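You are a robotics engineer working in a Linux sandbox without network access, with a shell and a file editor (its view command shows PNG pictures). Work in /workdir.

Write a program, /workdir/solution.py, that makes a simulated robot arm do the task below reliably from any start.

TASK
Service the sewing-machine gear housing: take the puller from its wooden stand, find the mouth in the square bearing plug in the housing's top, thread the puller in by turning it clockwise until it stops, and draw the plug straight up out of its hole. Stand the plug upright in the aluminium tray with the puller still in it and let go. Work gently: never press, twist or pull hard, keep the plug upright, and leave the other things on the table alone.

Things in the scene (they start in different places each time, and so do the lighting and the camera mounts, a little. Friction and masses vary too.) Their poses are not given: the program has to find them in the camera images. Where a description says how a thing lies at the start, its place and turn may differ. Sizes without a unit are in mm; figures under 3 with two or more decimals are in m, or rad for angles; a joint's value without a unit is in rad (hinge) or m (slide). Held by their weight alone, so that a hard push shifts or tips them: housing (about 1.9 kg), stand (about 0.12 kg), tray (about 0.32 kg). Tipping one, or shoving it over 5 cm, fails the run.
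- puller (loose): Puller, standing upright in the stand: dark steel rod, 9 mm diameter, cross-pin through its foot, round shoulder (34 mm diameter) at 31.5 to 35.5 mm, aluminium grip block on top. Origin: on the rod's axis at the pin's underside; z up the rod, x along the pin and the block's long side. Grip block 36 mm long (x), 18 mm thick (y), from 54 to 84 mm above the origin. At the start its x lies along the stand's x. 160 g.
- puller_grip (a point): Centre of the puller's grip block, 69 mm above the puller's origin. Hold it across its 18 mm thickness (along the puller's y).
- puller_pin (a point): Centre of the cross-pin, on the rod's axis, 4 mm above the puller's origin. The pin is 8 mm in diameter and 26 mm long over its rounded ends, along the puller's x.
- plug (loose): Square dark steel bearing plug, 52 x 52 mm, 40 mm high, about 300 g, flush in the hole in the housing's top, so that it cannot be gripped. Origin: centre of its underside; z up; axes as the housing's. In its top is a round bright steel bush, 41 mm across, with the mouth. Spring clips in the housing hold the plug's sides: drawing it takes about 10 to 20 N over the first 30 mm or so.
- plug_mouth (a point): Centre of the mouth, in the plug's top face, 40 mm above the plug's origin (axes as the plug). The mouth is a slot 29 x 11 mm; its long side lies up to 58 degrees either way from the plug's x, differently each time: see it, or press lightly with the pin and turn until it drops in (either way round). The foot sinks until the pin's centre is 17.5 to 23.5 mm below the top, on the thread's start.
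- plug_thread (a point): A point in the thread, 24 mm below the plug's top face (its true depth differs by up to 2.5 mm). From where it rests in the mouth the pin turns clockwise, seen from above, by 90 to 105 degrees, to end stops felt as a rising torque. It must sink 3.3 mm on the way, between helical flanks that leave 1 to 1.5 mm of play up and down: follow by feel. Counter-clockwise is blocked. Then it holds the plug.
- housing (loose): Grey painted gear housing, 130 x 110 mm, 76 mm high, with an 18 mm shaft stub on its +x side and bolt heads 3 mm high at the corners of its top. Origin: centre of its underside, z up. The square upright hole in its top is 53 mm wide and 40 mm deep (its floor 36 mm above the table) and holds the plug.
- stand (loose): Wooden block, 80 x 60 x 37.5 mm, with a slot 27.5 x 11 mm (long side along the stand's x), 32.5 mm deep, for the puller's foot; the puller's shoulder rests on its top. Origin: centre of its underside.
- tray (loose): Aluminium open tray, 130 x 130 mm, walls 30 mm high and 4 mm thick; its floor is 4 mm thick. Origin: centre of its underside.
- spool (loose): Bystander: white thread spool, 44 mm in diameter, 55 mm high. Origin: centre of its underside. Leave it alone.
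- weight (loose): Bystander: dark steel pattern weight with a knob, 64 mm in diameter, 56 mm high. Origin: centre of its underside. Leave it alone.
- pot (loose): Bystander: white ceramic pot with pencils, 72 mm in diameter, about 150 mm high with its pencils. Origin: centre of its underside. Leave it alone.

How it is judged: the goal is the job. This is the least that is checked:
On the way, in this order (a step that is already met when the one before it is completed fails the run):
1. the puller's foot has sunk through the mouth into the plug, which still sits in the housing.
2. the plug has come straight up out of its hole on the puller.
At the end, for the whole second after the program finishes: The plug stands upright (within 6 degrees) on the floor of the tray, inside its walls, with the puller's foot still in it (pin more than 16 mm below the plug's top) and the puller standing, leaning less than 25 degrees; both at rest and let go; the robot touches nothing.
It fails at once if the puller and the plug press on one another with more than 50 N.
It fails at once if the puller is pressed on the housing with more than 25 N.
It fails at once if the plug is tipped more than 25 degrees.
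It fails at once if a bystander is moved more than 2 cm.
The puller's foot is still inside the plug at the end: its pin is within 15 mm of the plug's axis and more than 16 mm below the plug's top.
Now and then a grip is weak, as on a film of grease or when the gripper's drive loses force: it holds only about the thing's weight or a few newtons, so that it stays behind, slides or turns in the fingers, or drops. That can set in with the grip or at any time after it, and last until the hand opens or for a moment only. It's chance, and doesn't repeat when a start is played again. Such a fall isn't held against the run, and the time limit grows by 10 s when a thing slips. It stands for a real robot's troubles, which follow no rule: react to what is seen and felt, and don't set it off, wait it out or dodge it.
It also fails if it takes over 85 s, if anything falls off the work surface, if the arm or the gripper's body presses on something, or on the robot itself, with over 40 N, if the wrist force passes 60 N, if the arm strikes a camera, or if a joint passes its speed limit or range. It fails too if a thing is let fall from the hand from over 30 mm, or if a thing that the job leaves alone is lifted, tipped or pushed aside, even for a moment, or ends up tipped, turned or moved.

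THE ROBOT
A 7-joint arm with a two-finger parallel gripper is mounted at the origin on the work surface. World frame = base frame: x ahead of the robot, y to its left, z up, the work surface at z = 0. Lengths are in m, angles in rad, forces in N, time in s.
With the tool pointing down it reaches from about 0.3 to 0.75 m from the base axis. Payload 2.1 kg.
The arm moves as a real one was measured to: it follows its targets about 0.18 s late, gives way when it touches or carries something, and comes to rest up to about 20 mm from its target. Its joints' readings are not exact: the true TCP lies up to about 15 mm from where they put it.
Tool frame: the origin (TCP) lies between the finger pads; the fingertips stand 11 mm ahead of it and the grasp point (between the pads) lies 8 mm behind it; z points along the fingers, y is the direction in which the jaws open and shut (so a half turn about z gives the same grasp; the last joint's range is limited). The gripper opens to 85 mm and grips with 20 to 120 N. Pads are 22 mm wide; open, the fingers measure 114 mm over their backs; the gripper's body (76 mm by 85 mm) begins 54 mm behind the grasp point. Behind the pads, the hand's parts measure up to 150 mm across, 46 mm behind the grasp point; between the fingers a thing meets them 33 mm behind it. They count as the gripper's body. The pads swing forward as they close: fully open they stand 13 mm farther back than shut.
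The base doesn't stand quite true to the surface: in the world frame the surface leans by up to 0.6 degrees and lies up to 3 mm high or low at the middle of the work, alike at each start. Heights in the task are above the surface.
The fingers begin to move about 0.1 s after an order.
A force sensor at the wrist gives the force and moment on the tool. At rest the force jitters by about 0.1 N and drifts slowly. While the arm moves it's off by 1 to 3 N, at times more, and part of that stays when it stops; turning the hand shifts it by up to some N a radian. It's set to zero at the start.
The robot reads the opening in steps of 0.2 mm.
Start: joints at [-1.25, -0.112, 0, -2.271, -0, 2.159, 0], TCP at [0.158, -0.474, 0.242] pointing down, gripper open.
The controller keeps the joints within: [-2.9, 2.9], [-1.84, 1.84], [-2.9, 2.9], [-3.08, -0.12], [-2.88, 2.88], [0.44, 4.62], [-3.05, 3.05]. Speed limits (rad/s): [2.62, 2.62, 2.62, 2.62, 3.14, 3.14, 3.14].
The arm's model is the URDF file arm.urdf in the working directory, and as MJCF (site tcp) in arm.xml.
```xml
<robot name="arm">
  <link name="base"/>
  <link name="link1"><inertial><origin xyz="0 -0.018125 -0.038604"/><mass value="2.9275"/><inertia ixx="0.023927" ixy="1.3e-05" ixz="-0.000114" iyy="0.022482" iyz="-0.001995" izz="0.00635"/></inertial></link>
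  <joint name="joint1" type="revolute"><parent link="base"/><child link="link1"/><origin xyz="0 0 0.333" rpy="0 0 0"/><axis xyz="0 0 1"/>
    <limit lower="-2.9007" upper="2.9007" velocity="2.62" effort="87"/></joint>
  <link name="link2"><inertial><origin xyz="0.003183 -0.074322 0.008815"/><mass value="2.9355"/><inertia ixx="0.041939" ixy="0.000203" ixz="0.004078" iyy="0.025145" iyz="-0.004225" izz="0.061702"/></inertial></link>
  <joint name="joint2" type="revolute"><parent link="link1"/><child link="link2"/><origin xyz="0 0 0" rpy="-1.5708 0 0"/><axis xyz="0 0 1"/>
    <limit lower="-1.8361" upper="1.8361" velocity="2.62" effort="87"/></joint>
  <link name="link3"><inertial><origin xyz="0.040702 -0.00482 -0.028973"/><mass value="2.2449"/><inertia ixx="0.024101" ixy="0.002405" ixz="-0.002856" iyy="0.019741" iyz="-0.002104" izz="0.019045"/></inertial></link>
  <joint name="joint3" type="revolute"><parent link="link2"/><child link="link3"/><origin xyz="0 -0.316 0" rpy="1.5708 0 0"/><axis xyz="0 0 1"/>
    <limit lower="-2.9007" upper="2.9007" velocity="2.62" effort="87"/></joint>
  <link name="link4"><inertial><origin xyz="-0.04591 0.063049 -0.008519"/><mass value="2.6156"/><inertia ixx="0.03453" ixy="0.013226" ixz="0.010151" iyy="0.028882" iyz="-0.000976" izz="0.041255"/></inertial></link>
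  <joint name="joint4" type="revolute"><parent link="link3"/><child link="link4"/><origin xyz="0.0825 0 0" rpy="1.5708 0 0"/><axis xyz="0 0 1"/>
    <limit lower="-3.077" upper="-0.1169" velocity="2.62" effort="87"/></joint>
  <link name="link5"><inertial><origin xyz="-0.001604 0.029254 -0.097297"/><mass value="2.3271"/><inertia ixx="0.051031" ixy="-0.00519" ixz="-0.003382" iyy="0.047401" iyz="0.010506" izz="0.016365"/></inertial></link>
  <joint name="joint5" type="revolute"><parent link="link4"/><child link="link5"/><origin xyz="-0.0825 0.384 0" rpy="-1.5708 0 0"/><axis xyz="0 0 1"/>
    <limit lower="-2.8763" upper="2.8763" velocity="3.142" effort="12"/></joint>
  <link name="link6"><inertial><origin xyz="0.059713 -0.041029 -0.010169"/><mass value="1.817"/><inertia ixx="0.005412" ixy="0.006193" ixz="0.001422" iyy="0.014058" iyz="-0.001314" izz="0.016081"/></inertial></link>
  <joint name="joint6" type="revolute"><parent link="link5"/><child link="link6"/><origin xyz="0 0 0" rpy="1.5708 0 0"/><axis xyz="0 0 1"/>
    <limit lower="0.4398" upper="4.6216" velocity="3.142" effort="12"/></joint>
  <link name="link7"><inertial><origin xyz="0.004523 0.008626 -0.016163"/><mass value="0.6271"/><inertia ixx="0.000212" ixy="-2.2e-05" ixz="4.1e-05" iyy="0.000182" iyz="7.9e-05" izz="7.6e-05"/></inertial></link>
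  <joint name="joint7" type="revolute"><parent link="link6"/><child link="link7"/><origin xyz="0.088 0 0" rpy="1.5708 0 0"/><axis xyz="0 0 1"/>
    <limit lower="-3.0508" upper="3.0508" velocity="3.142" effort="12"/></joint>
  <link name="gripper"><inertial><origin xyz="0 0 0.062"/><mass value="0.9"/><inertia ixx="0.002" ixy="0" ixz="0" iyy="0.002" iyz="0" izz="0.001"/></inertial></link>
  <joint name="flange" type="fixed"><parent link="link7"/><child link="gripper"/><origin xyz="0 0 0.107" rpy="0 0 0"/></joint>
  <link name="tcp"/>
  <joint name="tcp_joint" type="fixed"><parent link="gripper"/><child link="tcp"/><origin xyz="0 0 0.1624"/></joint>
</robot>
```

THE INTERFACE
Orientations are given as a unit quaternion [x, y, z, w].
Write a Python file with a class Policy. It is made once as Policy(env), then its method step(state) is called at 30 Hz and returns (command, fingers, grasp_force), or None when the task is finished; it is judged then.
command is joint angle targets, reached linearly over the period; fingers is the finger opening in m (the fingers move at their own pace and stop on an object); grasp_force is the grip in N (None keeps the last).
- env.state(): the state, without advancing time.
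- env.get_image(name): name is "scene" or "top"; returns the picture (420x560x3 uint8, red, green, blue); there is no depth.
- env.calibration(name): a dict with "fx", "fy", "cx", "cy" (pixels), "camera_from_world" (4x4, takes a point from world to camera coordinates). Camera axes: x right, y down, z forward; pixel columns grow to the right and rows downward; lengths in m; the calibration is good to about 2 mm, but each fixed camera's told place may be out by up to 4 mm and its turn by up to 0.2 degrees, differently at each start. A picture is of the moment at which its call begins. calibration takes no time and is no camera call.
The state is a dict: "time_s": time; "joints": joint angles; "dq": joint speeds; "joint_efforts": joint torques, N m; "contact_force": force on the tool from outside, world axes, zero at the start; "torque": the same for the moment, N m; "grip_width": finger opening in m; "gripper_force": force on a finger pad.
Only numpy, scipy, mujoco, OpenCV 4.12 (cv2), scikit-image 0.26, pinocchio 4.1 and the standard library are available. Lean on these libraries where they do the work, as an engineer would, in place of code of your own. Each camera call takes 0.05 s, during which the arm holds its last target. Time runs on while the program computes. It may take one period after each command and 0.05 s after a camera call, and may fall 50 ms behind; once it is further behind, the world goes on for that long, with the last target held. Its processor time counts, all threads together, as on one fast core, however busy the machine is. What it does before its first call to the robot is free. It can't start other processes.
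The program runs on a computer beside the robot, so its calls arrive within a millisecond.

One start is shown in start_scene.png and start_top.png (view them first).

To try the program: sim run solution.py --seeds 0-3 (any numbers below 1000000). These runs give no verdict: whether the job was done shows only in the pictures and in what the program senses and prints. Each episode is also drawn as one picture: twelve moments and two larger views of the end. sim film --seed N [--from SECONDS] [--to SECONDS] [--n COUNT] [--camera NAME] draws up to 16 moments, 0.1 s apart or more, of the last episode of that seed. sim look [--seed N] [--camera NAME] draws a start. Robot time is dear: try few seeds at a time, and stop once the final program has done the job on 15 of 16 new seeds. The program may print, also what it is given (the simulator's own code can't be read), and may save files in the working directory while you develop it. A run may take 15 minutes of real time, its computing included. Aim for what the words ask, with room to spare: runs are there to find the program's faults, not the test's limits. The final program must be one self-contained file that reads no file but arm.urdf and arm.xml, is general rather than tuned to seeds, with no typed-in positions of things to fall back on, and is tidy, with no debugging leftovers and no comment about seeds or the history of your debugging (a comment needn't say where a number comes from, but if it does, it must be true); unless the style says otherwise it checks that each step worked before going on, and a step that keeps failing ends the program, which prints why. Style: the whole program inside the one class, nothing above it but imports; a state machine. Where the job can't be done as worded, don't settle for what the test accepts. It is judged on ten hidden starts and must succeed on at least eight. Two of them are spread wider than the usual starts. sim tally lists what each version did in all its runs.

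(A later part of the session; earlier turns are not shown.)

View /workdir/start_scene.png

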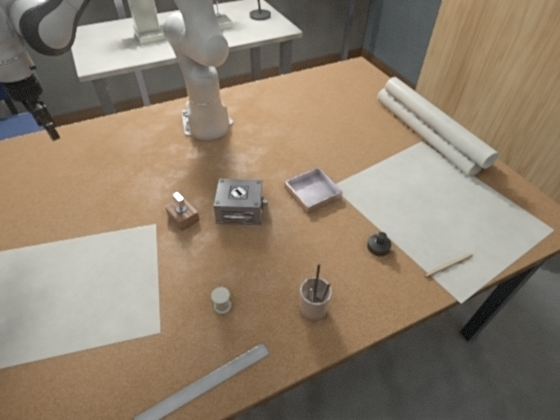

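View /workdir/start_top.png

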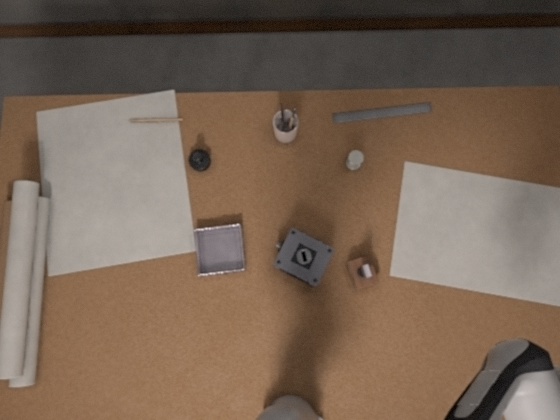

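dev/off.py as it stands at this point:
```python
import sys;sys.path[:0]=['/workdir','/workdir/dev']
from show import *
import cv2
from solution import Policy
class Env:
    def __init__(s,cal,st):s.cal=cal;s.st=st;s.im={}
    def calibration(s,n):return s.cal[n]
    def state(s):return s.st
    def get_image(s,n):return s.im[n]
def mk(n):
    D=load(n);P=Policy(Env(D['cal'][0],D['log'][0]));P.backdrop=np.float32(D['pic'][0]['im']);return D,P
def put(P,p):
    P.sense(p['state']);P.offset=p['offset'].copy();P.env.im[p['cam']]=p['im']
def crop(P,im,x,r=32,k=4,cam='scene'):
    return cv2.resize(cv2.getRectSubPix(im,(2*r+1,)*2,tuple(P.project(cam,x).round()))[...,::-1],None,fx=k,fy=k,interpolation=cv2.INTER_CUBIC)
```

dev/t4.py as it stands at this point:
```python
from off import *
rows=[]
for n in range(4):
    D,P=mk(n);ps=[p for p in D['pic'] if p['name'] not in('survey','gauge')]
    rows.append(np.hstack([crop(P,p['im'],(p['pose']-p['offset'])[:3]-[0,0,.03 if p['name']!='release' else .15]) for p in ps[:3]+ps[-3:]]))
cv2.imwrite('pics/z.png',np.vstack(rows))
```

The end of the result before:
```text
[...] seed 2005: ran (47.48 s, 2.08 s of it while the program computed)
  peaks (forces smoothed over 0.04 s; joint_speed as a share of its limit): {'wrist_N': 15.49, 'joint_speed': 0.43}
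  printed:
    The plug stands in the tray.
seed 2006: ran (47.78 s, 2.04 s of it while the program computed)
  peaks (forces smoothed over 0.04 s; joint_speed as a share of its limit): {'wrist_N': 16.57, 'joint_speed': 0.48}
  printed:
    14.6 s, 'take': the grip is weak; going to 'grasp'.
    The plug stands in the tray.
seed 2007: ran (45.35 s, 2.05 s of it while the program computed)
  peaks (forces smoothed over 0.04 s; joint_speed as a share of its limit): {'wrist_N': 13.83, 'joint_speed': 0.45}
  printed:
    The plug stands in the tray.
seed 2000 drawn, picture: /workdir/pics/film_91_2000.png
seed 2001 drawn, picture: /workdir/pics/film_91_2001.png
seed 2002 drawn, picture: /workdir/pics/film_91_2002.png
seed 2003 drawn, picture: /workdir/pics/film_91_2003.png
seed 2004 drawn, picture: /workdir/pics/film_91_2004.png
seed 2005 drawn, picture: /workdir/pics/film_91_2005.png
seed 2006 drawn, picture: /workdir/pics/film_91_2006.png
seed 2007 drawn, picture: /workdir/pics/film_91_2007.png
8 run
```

```bash
cd /workdir; sim run solution.py --seeds 2008-2015 | tee dev/f2.txt | grep -v drawn
cat > dev/ends.py <<'E'
import cv2,glob,numpy as np,sys
T=[]
for n in sys.argv[1:]:
    f=sorted(glob.glob(f'pics/film_*_{n}.png'))[-1];im=cv2.imread(f)[675+120:675+390,600+90:600+470];im=cv2.resize(im,None,fx=1.25,fy=1.25,interpolation=cv2.INTER_CUBIC);cv2.putText(im,n,(5,18),0,.6,(0,0,255),2);T.append(im)
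cv2.imwrite('pics/z.png',np.vstack([np.hstack(T[i:i+4]) for i in range(0,len(T),4)]))
E
python3 dev/ends.py {2000..2015}
```

View /workdir/pics/z.png

```text
seed 2008: ran (45.19 s, 2.09 s of it while the program computed)
  peaks (forces smoothed over 0.04 s; joint_speed as a share of its limit): {'wrist_N': 13.94, 'joint_speed': 0.45}
  printed:
    The plug stands in the tray.
seed 2009: ran (46.33 s, 2.12 s of it while the program computed)
  peaks (forces smoothed over 0.04 s; joint_speed as a share of its limit): {'wrist_N': 16.36, 'joint_speed': 0.39}
  printed:
    The plug stands in the tray.
seed 2010: ran (48.09 s, 2.09 s of it while the program computed)
  peaks (forces smoothed over 0.04 s; joint_speed as a share of its limit): {'wrist_N': 16.58, 'joint_speed': 0.41}
  printed:
    14.4 s, 'take': the grip is weak; going to 'grasp'.
    16.6 s, 'take': the grip is weak; going to 'grasp'.
    The plug stands in the tray.
seed 2011: ran (44.48 s, 2.02 s of it while the program computed)
  peaks (forces smoothed over 0.04 s; joint_speed as a share of its limit): {'wrist_N': 15.86, 'joint_speed': 0.5}
  printed:
    The plug stands in the tray.
seed 2012: ran (44.83 s, 2.07 s of it while the program computed)
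  peaks (forces smoothed over 0.04 s; joint_speed as a share of its limit): {'wrist_N': 16.77, 'joint_speed': 0.43}
  printed:
    The plug stands in the tray.
seed 2013: ran (45.43 s, 2.03 s of it while the program computed)
  peaks (forces smoothed over 0.04 s; joint_speed as a share of its limit): {'wrist_N': 15.39, 'joint_speed': 0.58}
  printed:
    The plug stands in the tray.
seed 2014: ran (45.19 s, 2.09 s of it while the program computed)
  peaks (forces smoothed over 0.04 s; joint_speed as a share of its limit): {'wrist_N': 15.02, 'joint_speed': 0.4}
  printed:
    The plug stands in the tray.
seed 2015: ran (45.61 s, 2.04 s of it while the program computed)
  peaks (forces smoothed over 0.04 s; joint_speed as a share of its limit): {'wrist_N': 18.59, 'joint_speed': 0.4}
  printed:
    The plug stands in the tray.
8 run
```

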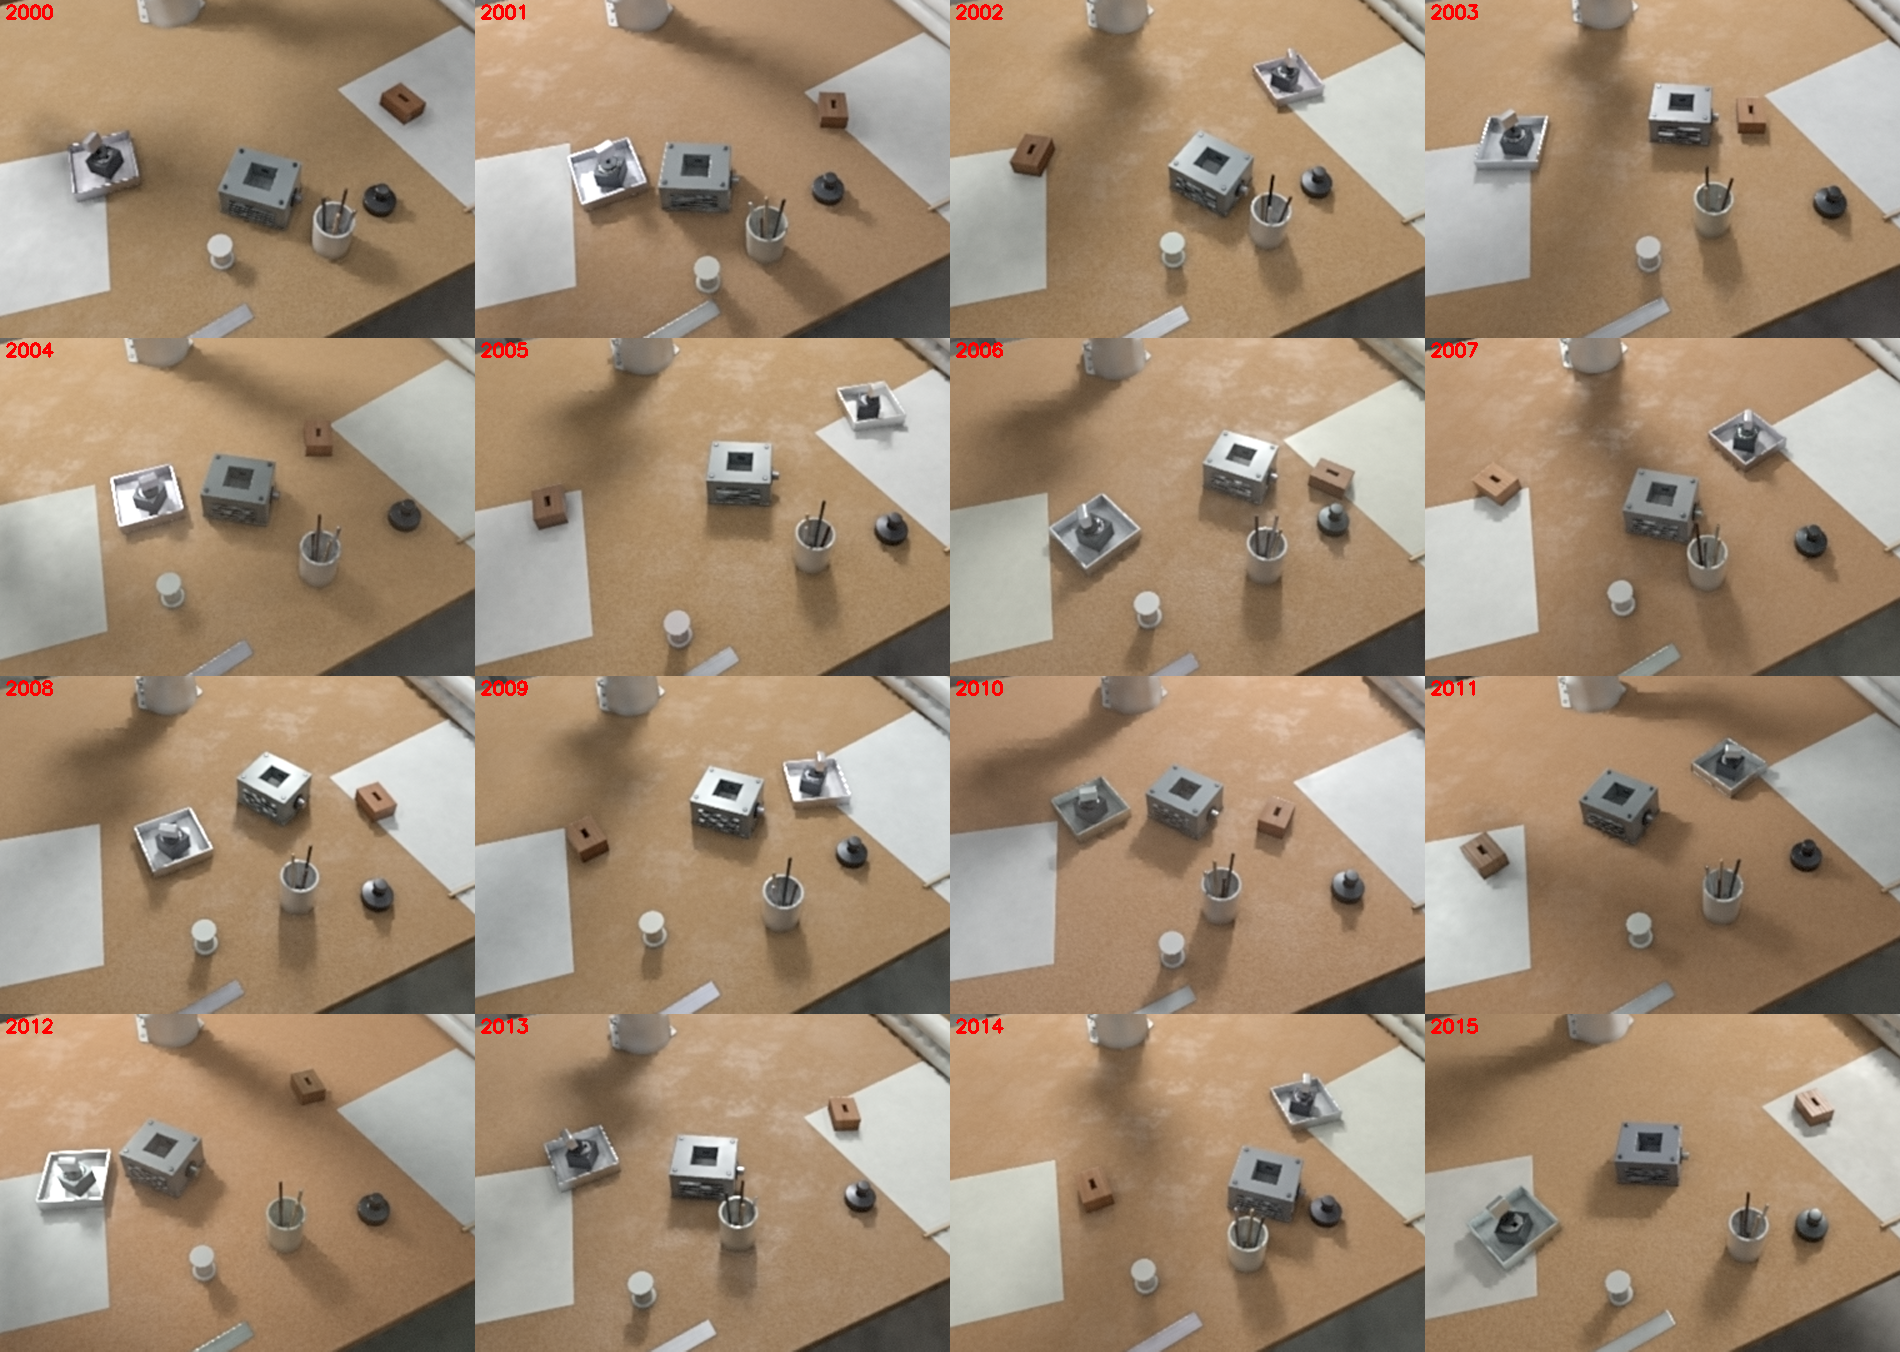

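```bash
cd /workdir; cat > dev/t8.py <<'E'
from off import *
from scipy.spatial.transform import Rotation as Ro
ims=[];ov=[]
for n in(4,5,6,7,8,9,10,11,12,13,15,19):
    D,P=mk(n);V=D['vars'][-1];A={p['cam']:np.float32(p['im']) for p in D['pic'][:2]};B={p['cam']:np.float32(p['im']) for p in D['pic'][-2:]}
    T0={c:P.tone(A[c]) for c in A};ft=P.refine(P.HOUSING,P.search(P.HOUSING,{'top':T0['top']})[0],{'top':T0['top']});P.lens['top'][:,3]+=P.lens['top'][:,:3]@(ft-V['housing'])[:3]
    yaw=[l for l in D['log'] if l['name']=='release'][-1]['pose'][3];T={c:P.tone(B[c]) for c in B};X={c:P.tensor(T[c]) for c in B};pl={c:P.refine(P.PLUG,V['plug'],{c:T[c]},(0,1)) for c in B}
    pts,tan=P.rim(('box',36,18),80);p2,t2=P.rim(('cylinder',34,34),31.5);pts=np.vstack([pts,p2[::3]]);tan=np.vstack([tan,t2[::3]])
    def uv(a,c,q):return P.project(c,q@(P.turn(yaw)@Ro.from_euler('x',a,True).as_matrix()).T+pl[c][:3]+[0,0,.016])
    def sc(a):
        s=0
        for c in B:
            u=uv(a,c,pts);d=uv(a,c,pts+.001*tan)-u;tx,ty=d.T/np.linalg.norm(d,axis=1);xx,xy,yy=(P.sample(x,u) for x in X[c]);g=np.sqrt(np.maximum(xx*ty*ty-2*xy*tx*ty+yy*tx*tx,0));s+=np.mean(g/(g+.1))
        return s
    a=max(np.arange(-35,36.),key=sc);print(n,'lean',a)
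    im=crop(P,B['top'].astype('uint8'),V['plug'][:3],26,6,'top')
    for u in (uv(a,'top',pts)-P.project('top',V['plug'][:3]).round()+26.5)*6:cv2.circle(im,(int(u[0]),int(u[1])),1,(0,255,0))
    ims.append(np.vstack([np.clip(128+2*(B['top']-A['top']),0,255).astype('uint8')[90:330,130:448,::-1],im[40:280]]))
cv2.imwrite('pics/z.png',np.vstack([np.hstack(ims[i:i+6]) for i in(0,6)]))
E
python3 dev/t8.py; sim tally | tail -8; grep -n -i -E "seed|debug|pickle|open\(" solution.py; awk 'length>120' solution.py; wc -l solution.py
```

View /workdir/pics/z.png

```text
4 lean 2.0
5 lean -5.0
6 lean -1.0
7 lean -2.0
8 lean 11.0
9 lean 6.0
10 lean 15.0
11 lean -8.0
12 lean -18.0
13 lean 1.0
15 lean 3.0
19 lean -1.0
version 11, dev/run.py: 1 runs, on seeds 15; peak wrist force 14 N, highest fall 140 mm, largest shift of a thing to be left alone 2 mm
version 12, dev/run.py: 1 runs, on seeds 16; peak wrist force 4 N, highest fall 0 mm, largest shift of a thing to be left alone 2 mm
version 13, dev/run.py: 1 runs, on seeds 17; peak wrist force 17 N, highest fall 2 mm, largest shift of a thing to be left alone 2 mm
version 14, dev/run.py: 1 runs, on seeds 18; peak wrist force 15 N, highest fall 4 mm, largest shift of a thing to be left alone 0 mm
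version 15, dev/grab.py: 40 runs, on seeds 100-139; peak wrist force 0 N, highest fall 0 mm, largest shift of a thing to be left alone 0 mm
version 16, dev/run.py: 1 runs, on seeds 16; peak wrist force 14 N, highest fall 2 mm, largest shift of a thing to be left alone 4 mm
version 17, dev/run.py: 1 runs, on seeds 19; peak wrist force 16 N, highest fall 2 mm, largest shift of a thing to be left alone 1 mm
version 18, solution.py as it stands: 16 runs, on seeds 2000-2015; peak wrist force 19 N, highest fall 2 mm, largest shift of a thing to be left alone 4 mm
882 solution.py
```

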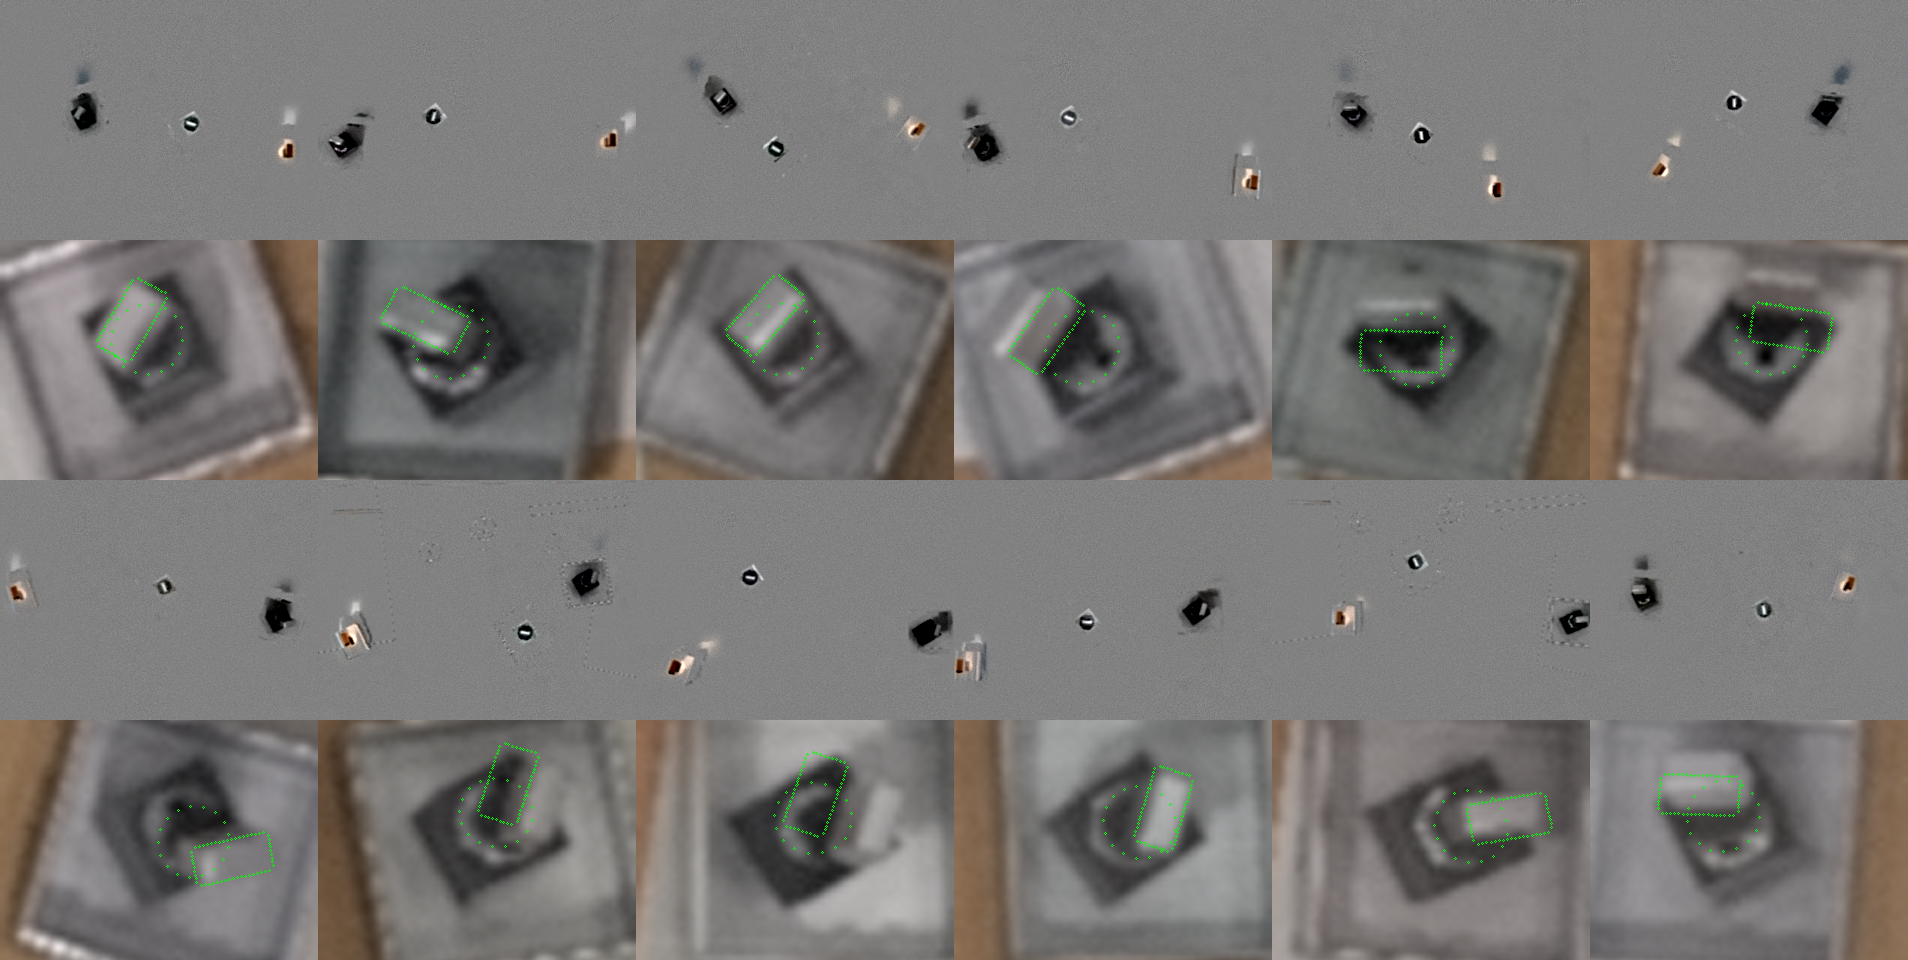

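```bash
cd /workdir; sim tally; cat > dev/t9.py <<'E'
from off import *
pan=[]
for n in(4,5,6,7,8,9,10,11,12,13,15,16,17,18,19):
    D,P=mk(n);L=D['log'];G=[l for l in L if l['name']=='grasp'];y=G[0]['pose'][3]
    c=next(l for l in G if l['grip_width']<.032 and abs((l['felt'][3:]@P.turn(y))[0])>.06)
    A={p['cam']:P.tone(np.float32(p['im'])) for p in D['pic'][:2]};B={p['cam']:P.tone(np.float32(p['im'])) for p in D['pic'][-2:]};s=P.at_height(D['vars'][1]['puller'],0)
    d=P.refine(P.STAND[:1],s,{'scene':B['scene']})-P.refine(P.STAND[:1],s,{'scene':A['scene']})
    print(n,'stand y %.2f first touch w %.1f sign %+.0f'%(s[1],c['grip_width']*1e3,np.sign((c['felt'][3:]@P.turn(y))[0])),'shift',(d[:3]@P.turn(y))[:2]*1e3,'%.1f deg'%(d[3]*57.3))
    if n in(11,13):
        i=[k for k,l in enumerate(L) if l['name']=='take'][0];S=L[i-25:i+50];pan+=[('F %d'%n,[l['felt'][:3]@P.turn(y) for l in S]),('M/.27',[l['felt'][3:]@P.turn(y)/.27 for l in S]),('dz,w',[[(l['pose'][2]-L[i]['pose'][2])*1e3,l['grip_width']*1e3] for l in S])]
plot(np.arange(75)/30,pan,'pics/p.png',W=1200,H=160)
E
python3 dev/t9.py
```

View /workdir/pics/p.png

```text
versions 1-6: 33 runs
version 7, dev/run.py: 1 runs, on seeds 12; peak wrist force 14 N, highest fall 2 mm, largest shift of a thing to be left alone 1 mm
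version 8, dev/run.py: 1 runs, on seeds 13; peak wrist force 17 N, highest fall 2 mm, largest shift of a thing to be left alone 4 mm
version 9, dev/run.py: 1 runs, on seeds 15; peak wrist force 14 N, highest fall 115 mm, largest shift of a thing to be left alone 2 mm
version 10, dev/run.py: 1 runs, on seeds 14; peak wrist force 7 N, highest fall 126 mm, largest shift of a thing to be left alone 2 mm
version 11, dev/run.py: 1 runs, on seeds 15; peak wrist force 14 N, highest fall 140 mm, largest shift of a thing to be left alone 2 mm
version 12, dev/run.py: 1 runs, on seeds 16; peak wrist force 4 N, highest fall 0 mm, largest shift of a thing to be left alone 2 mm
version 13, dev/run.py: 1 runs, on seeds 17; peak wrist force 17 N, highest fall 2 mm, largest shift of a thing to be left alone 2 mm
version 14, dev/run.py: 1 runs, on seeds 18; peak wrist force 15 N, highest fall 4 mm, largest shift of a thing to be left alone 0 mm
version 15, dev/grab.py: 40 runs, on seeds 100-139; peak wrist force 0 N, highest fall 0 mm, largest shift of a thing to be left alone 0 mm
version 16, dev/run.py: 1 runs, on seeds 16; peak wrist force 14 N, highest fall 2 mm, largest shift of a thing to be left alone 4 mm
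version 17, dev/run.py: 1 runs, on seeds 19; peak wrist force 16 N, highest fall 2 mm, largest shift of a thing to be left alone 1 mm
version 18, solution.py as it stands: 16 runs, on seeds 2000-2015; peak wrist force 19 N, highest fall 2 mm, largest shift of a thing to be left alone 4 mm
4 stand y -0.34 first touch w 18.2 sign -1 shift [ 0.2 -0.1] 0.0 deg
5 stand y -0.37 first touch w 19.5 sign -1 shift [-0.1 -0.1] -0.3 deg
6 stand y -0.34 first touch w 22.1 sign -1 shift [0.1 0.8] 0.6 deg
7 stand y -0.35 first touch w 20.9 sign -1 shift [-0.4  1.7] -0.1 deg
8 stand y -0.19 first touch w 18.2 sign -1 shift [-0.6 -0.5] 0.7 deg
9 stand y 0.25 first touch w 19.5 sign +1 shift [0.7 0.2] -0.7 deg
10 stand y 0.39 first touch w 24.8 sign +1 shift [-0.2 -1.8] 0.7 deg
11 stand y 0.37 first touch w 27.1 sign +1 shift [ 0.4 -3.3] -0.8 deg
12 stand y 0.31 first touch w 22.1 sign +1 shift [ 0.6 -1.8] -2.3 deg
13 stand y 0.41 first touch w 27.1 sign +1 shift [ 0.6 -4.3] -0.3 deg
15 stand y 0.27 first touch w 23.4 sign +1 shift [ 1.6 -1.5] -0.5 deg
16 stand y 0.34 first touch w 23.4 sign +1 shift [-0.3 -3.4] 0.2 deg
17 stand y 0.33 first touch w 23.6 sign +1 shift [ 0.1 -2.3] 0.8 deg
18 stand y -0.24 first touch w 19.5 sign -1 shift [-0.2  0.1] 0.2 deg
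19 stand y -0.29 first touch w 20.9 sign -1 shift [0.  0.4] 0.0 deg
```

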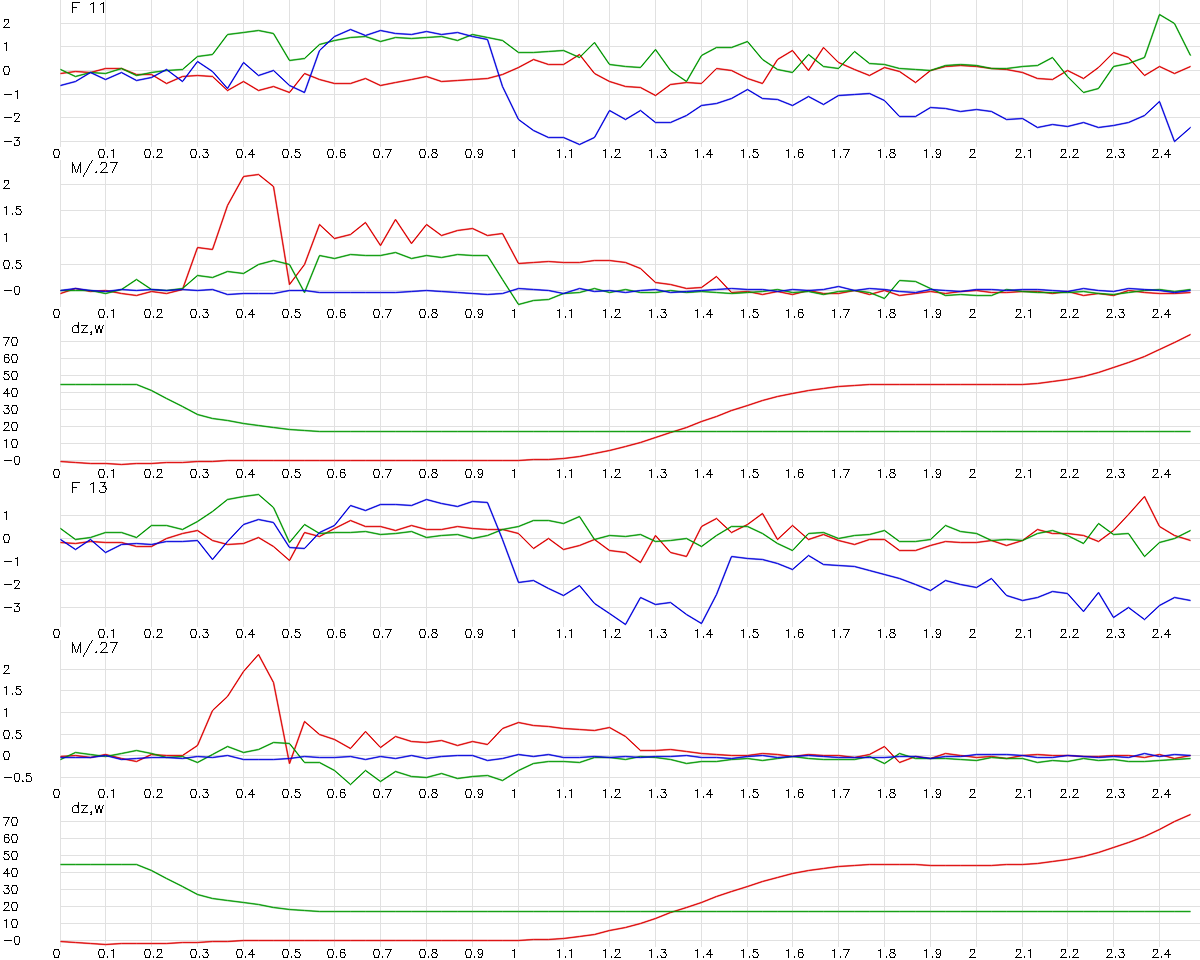

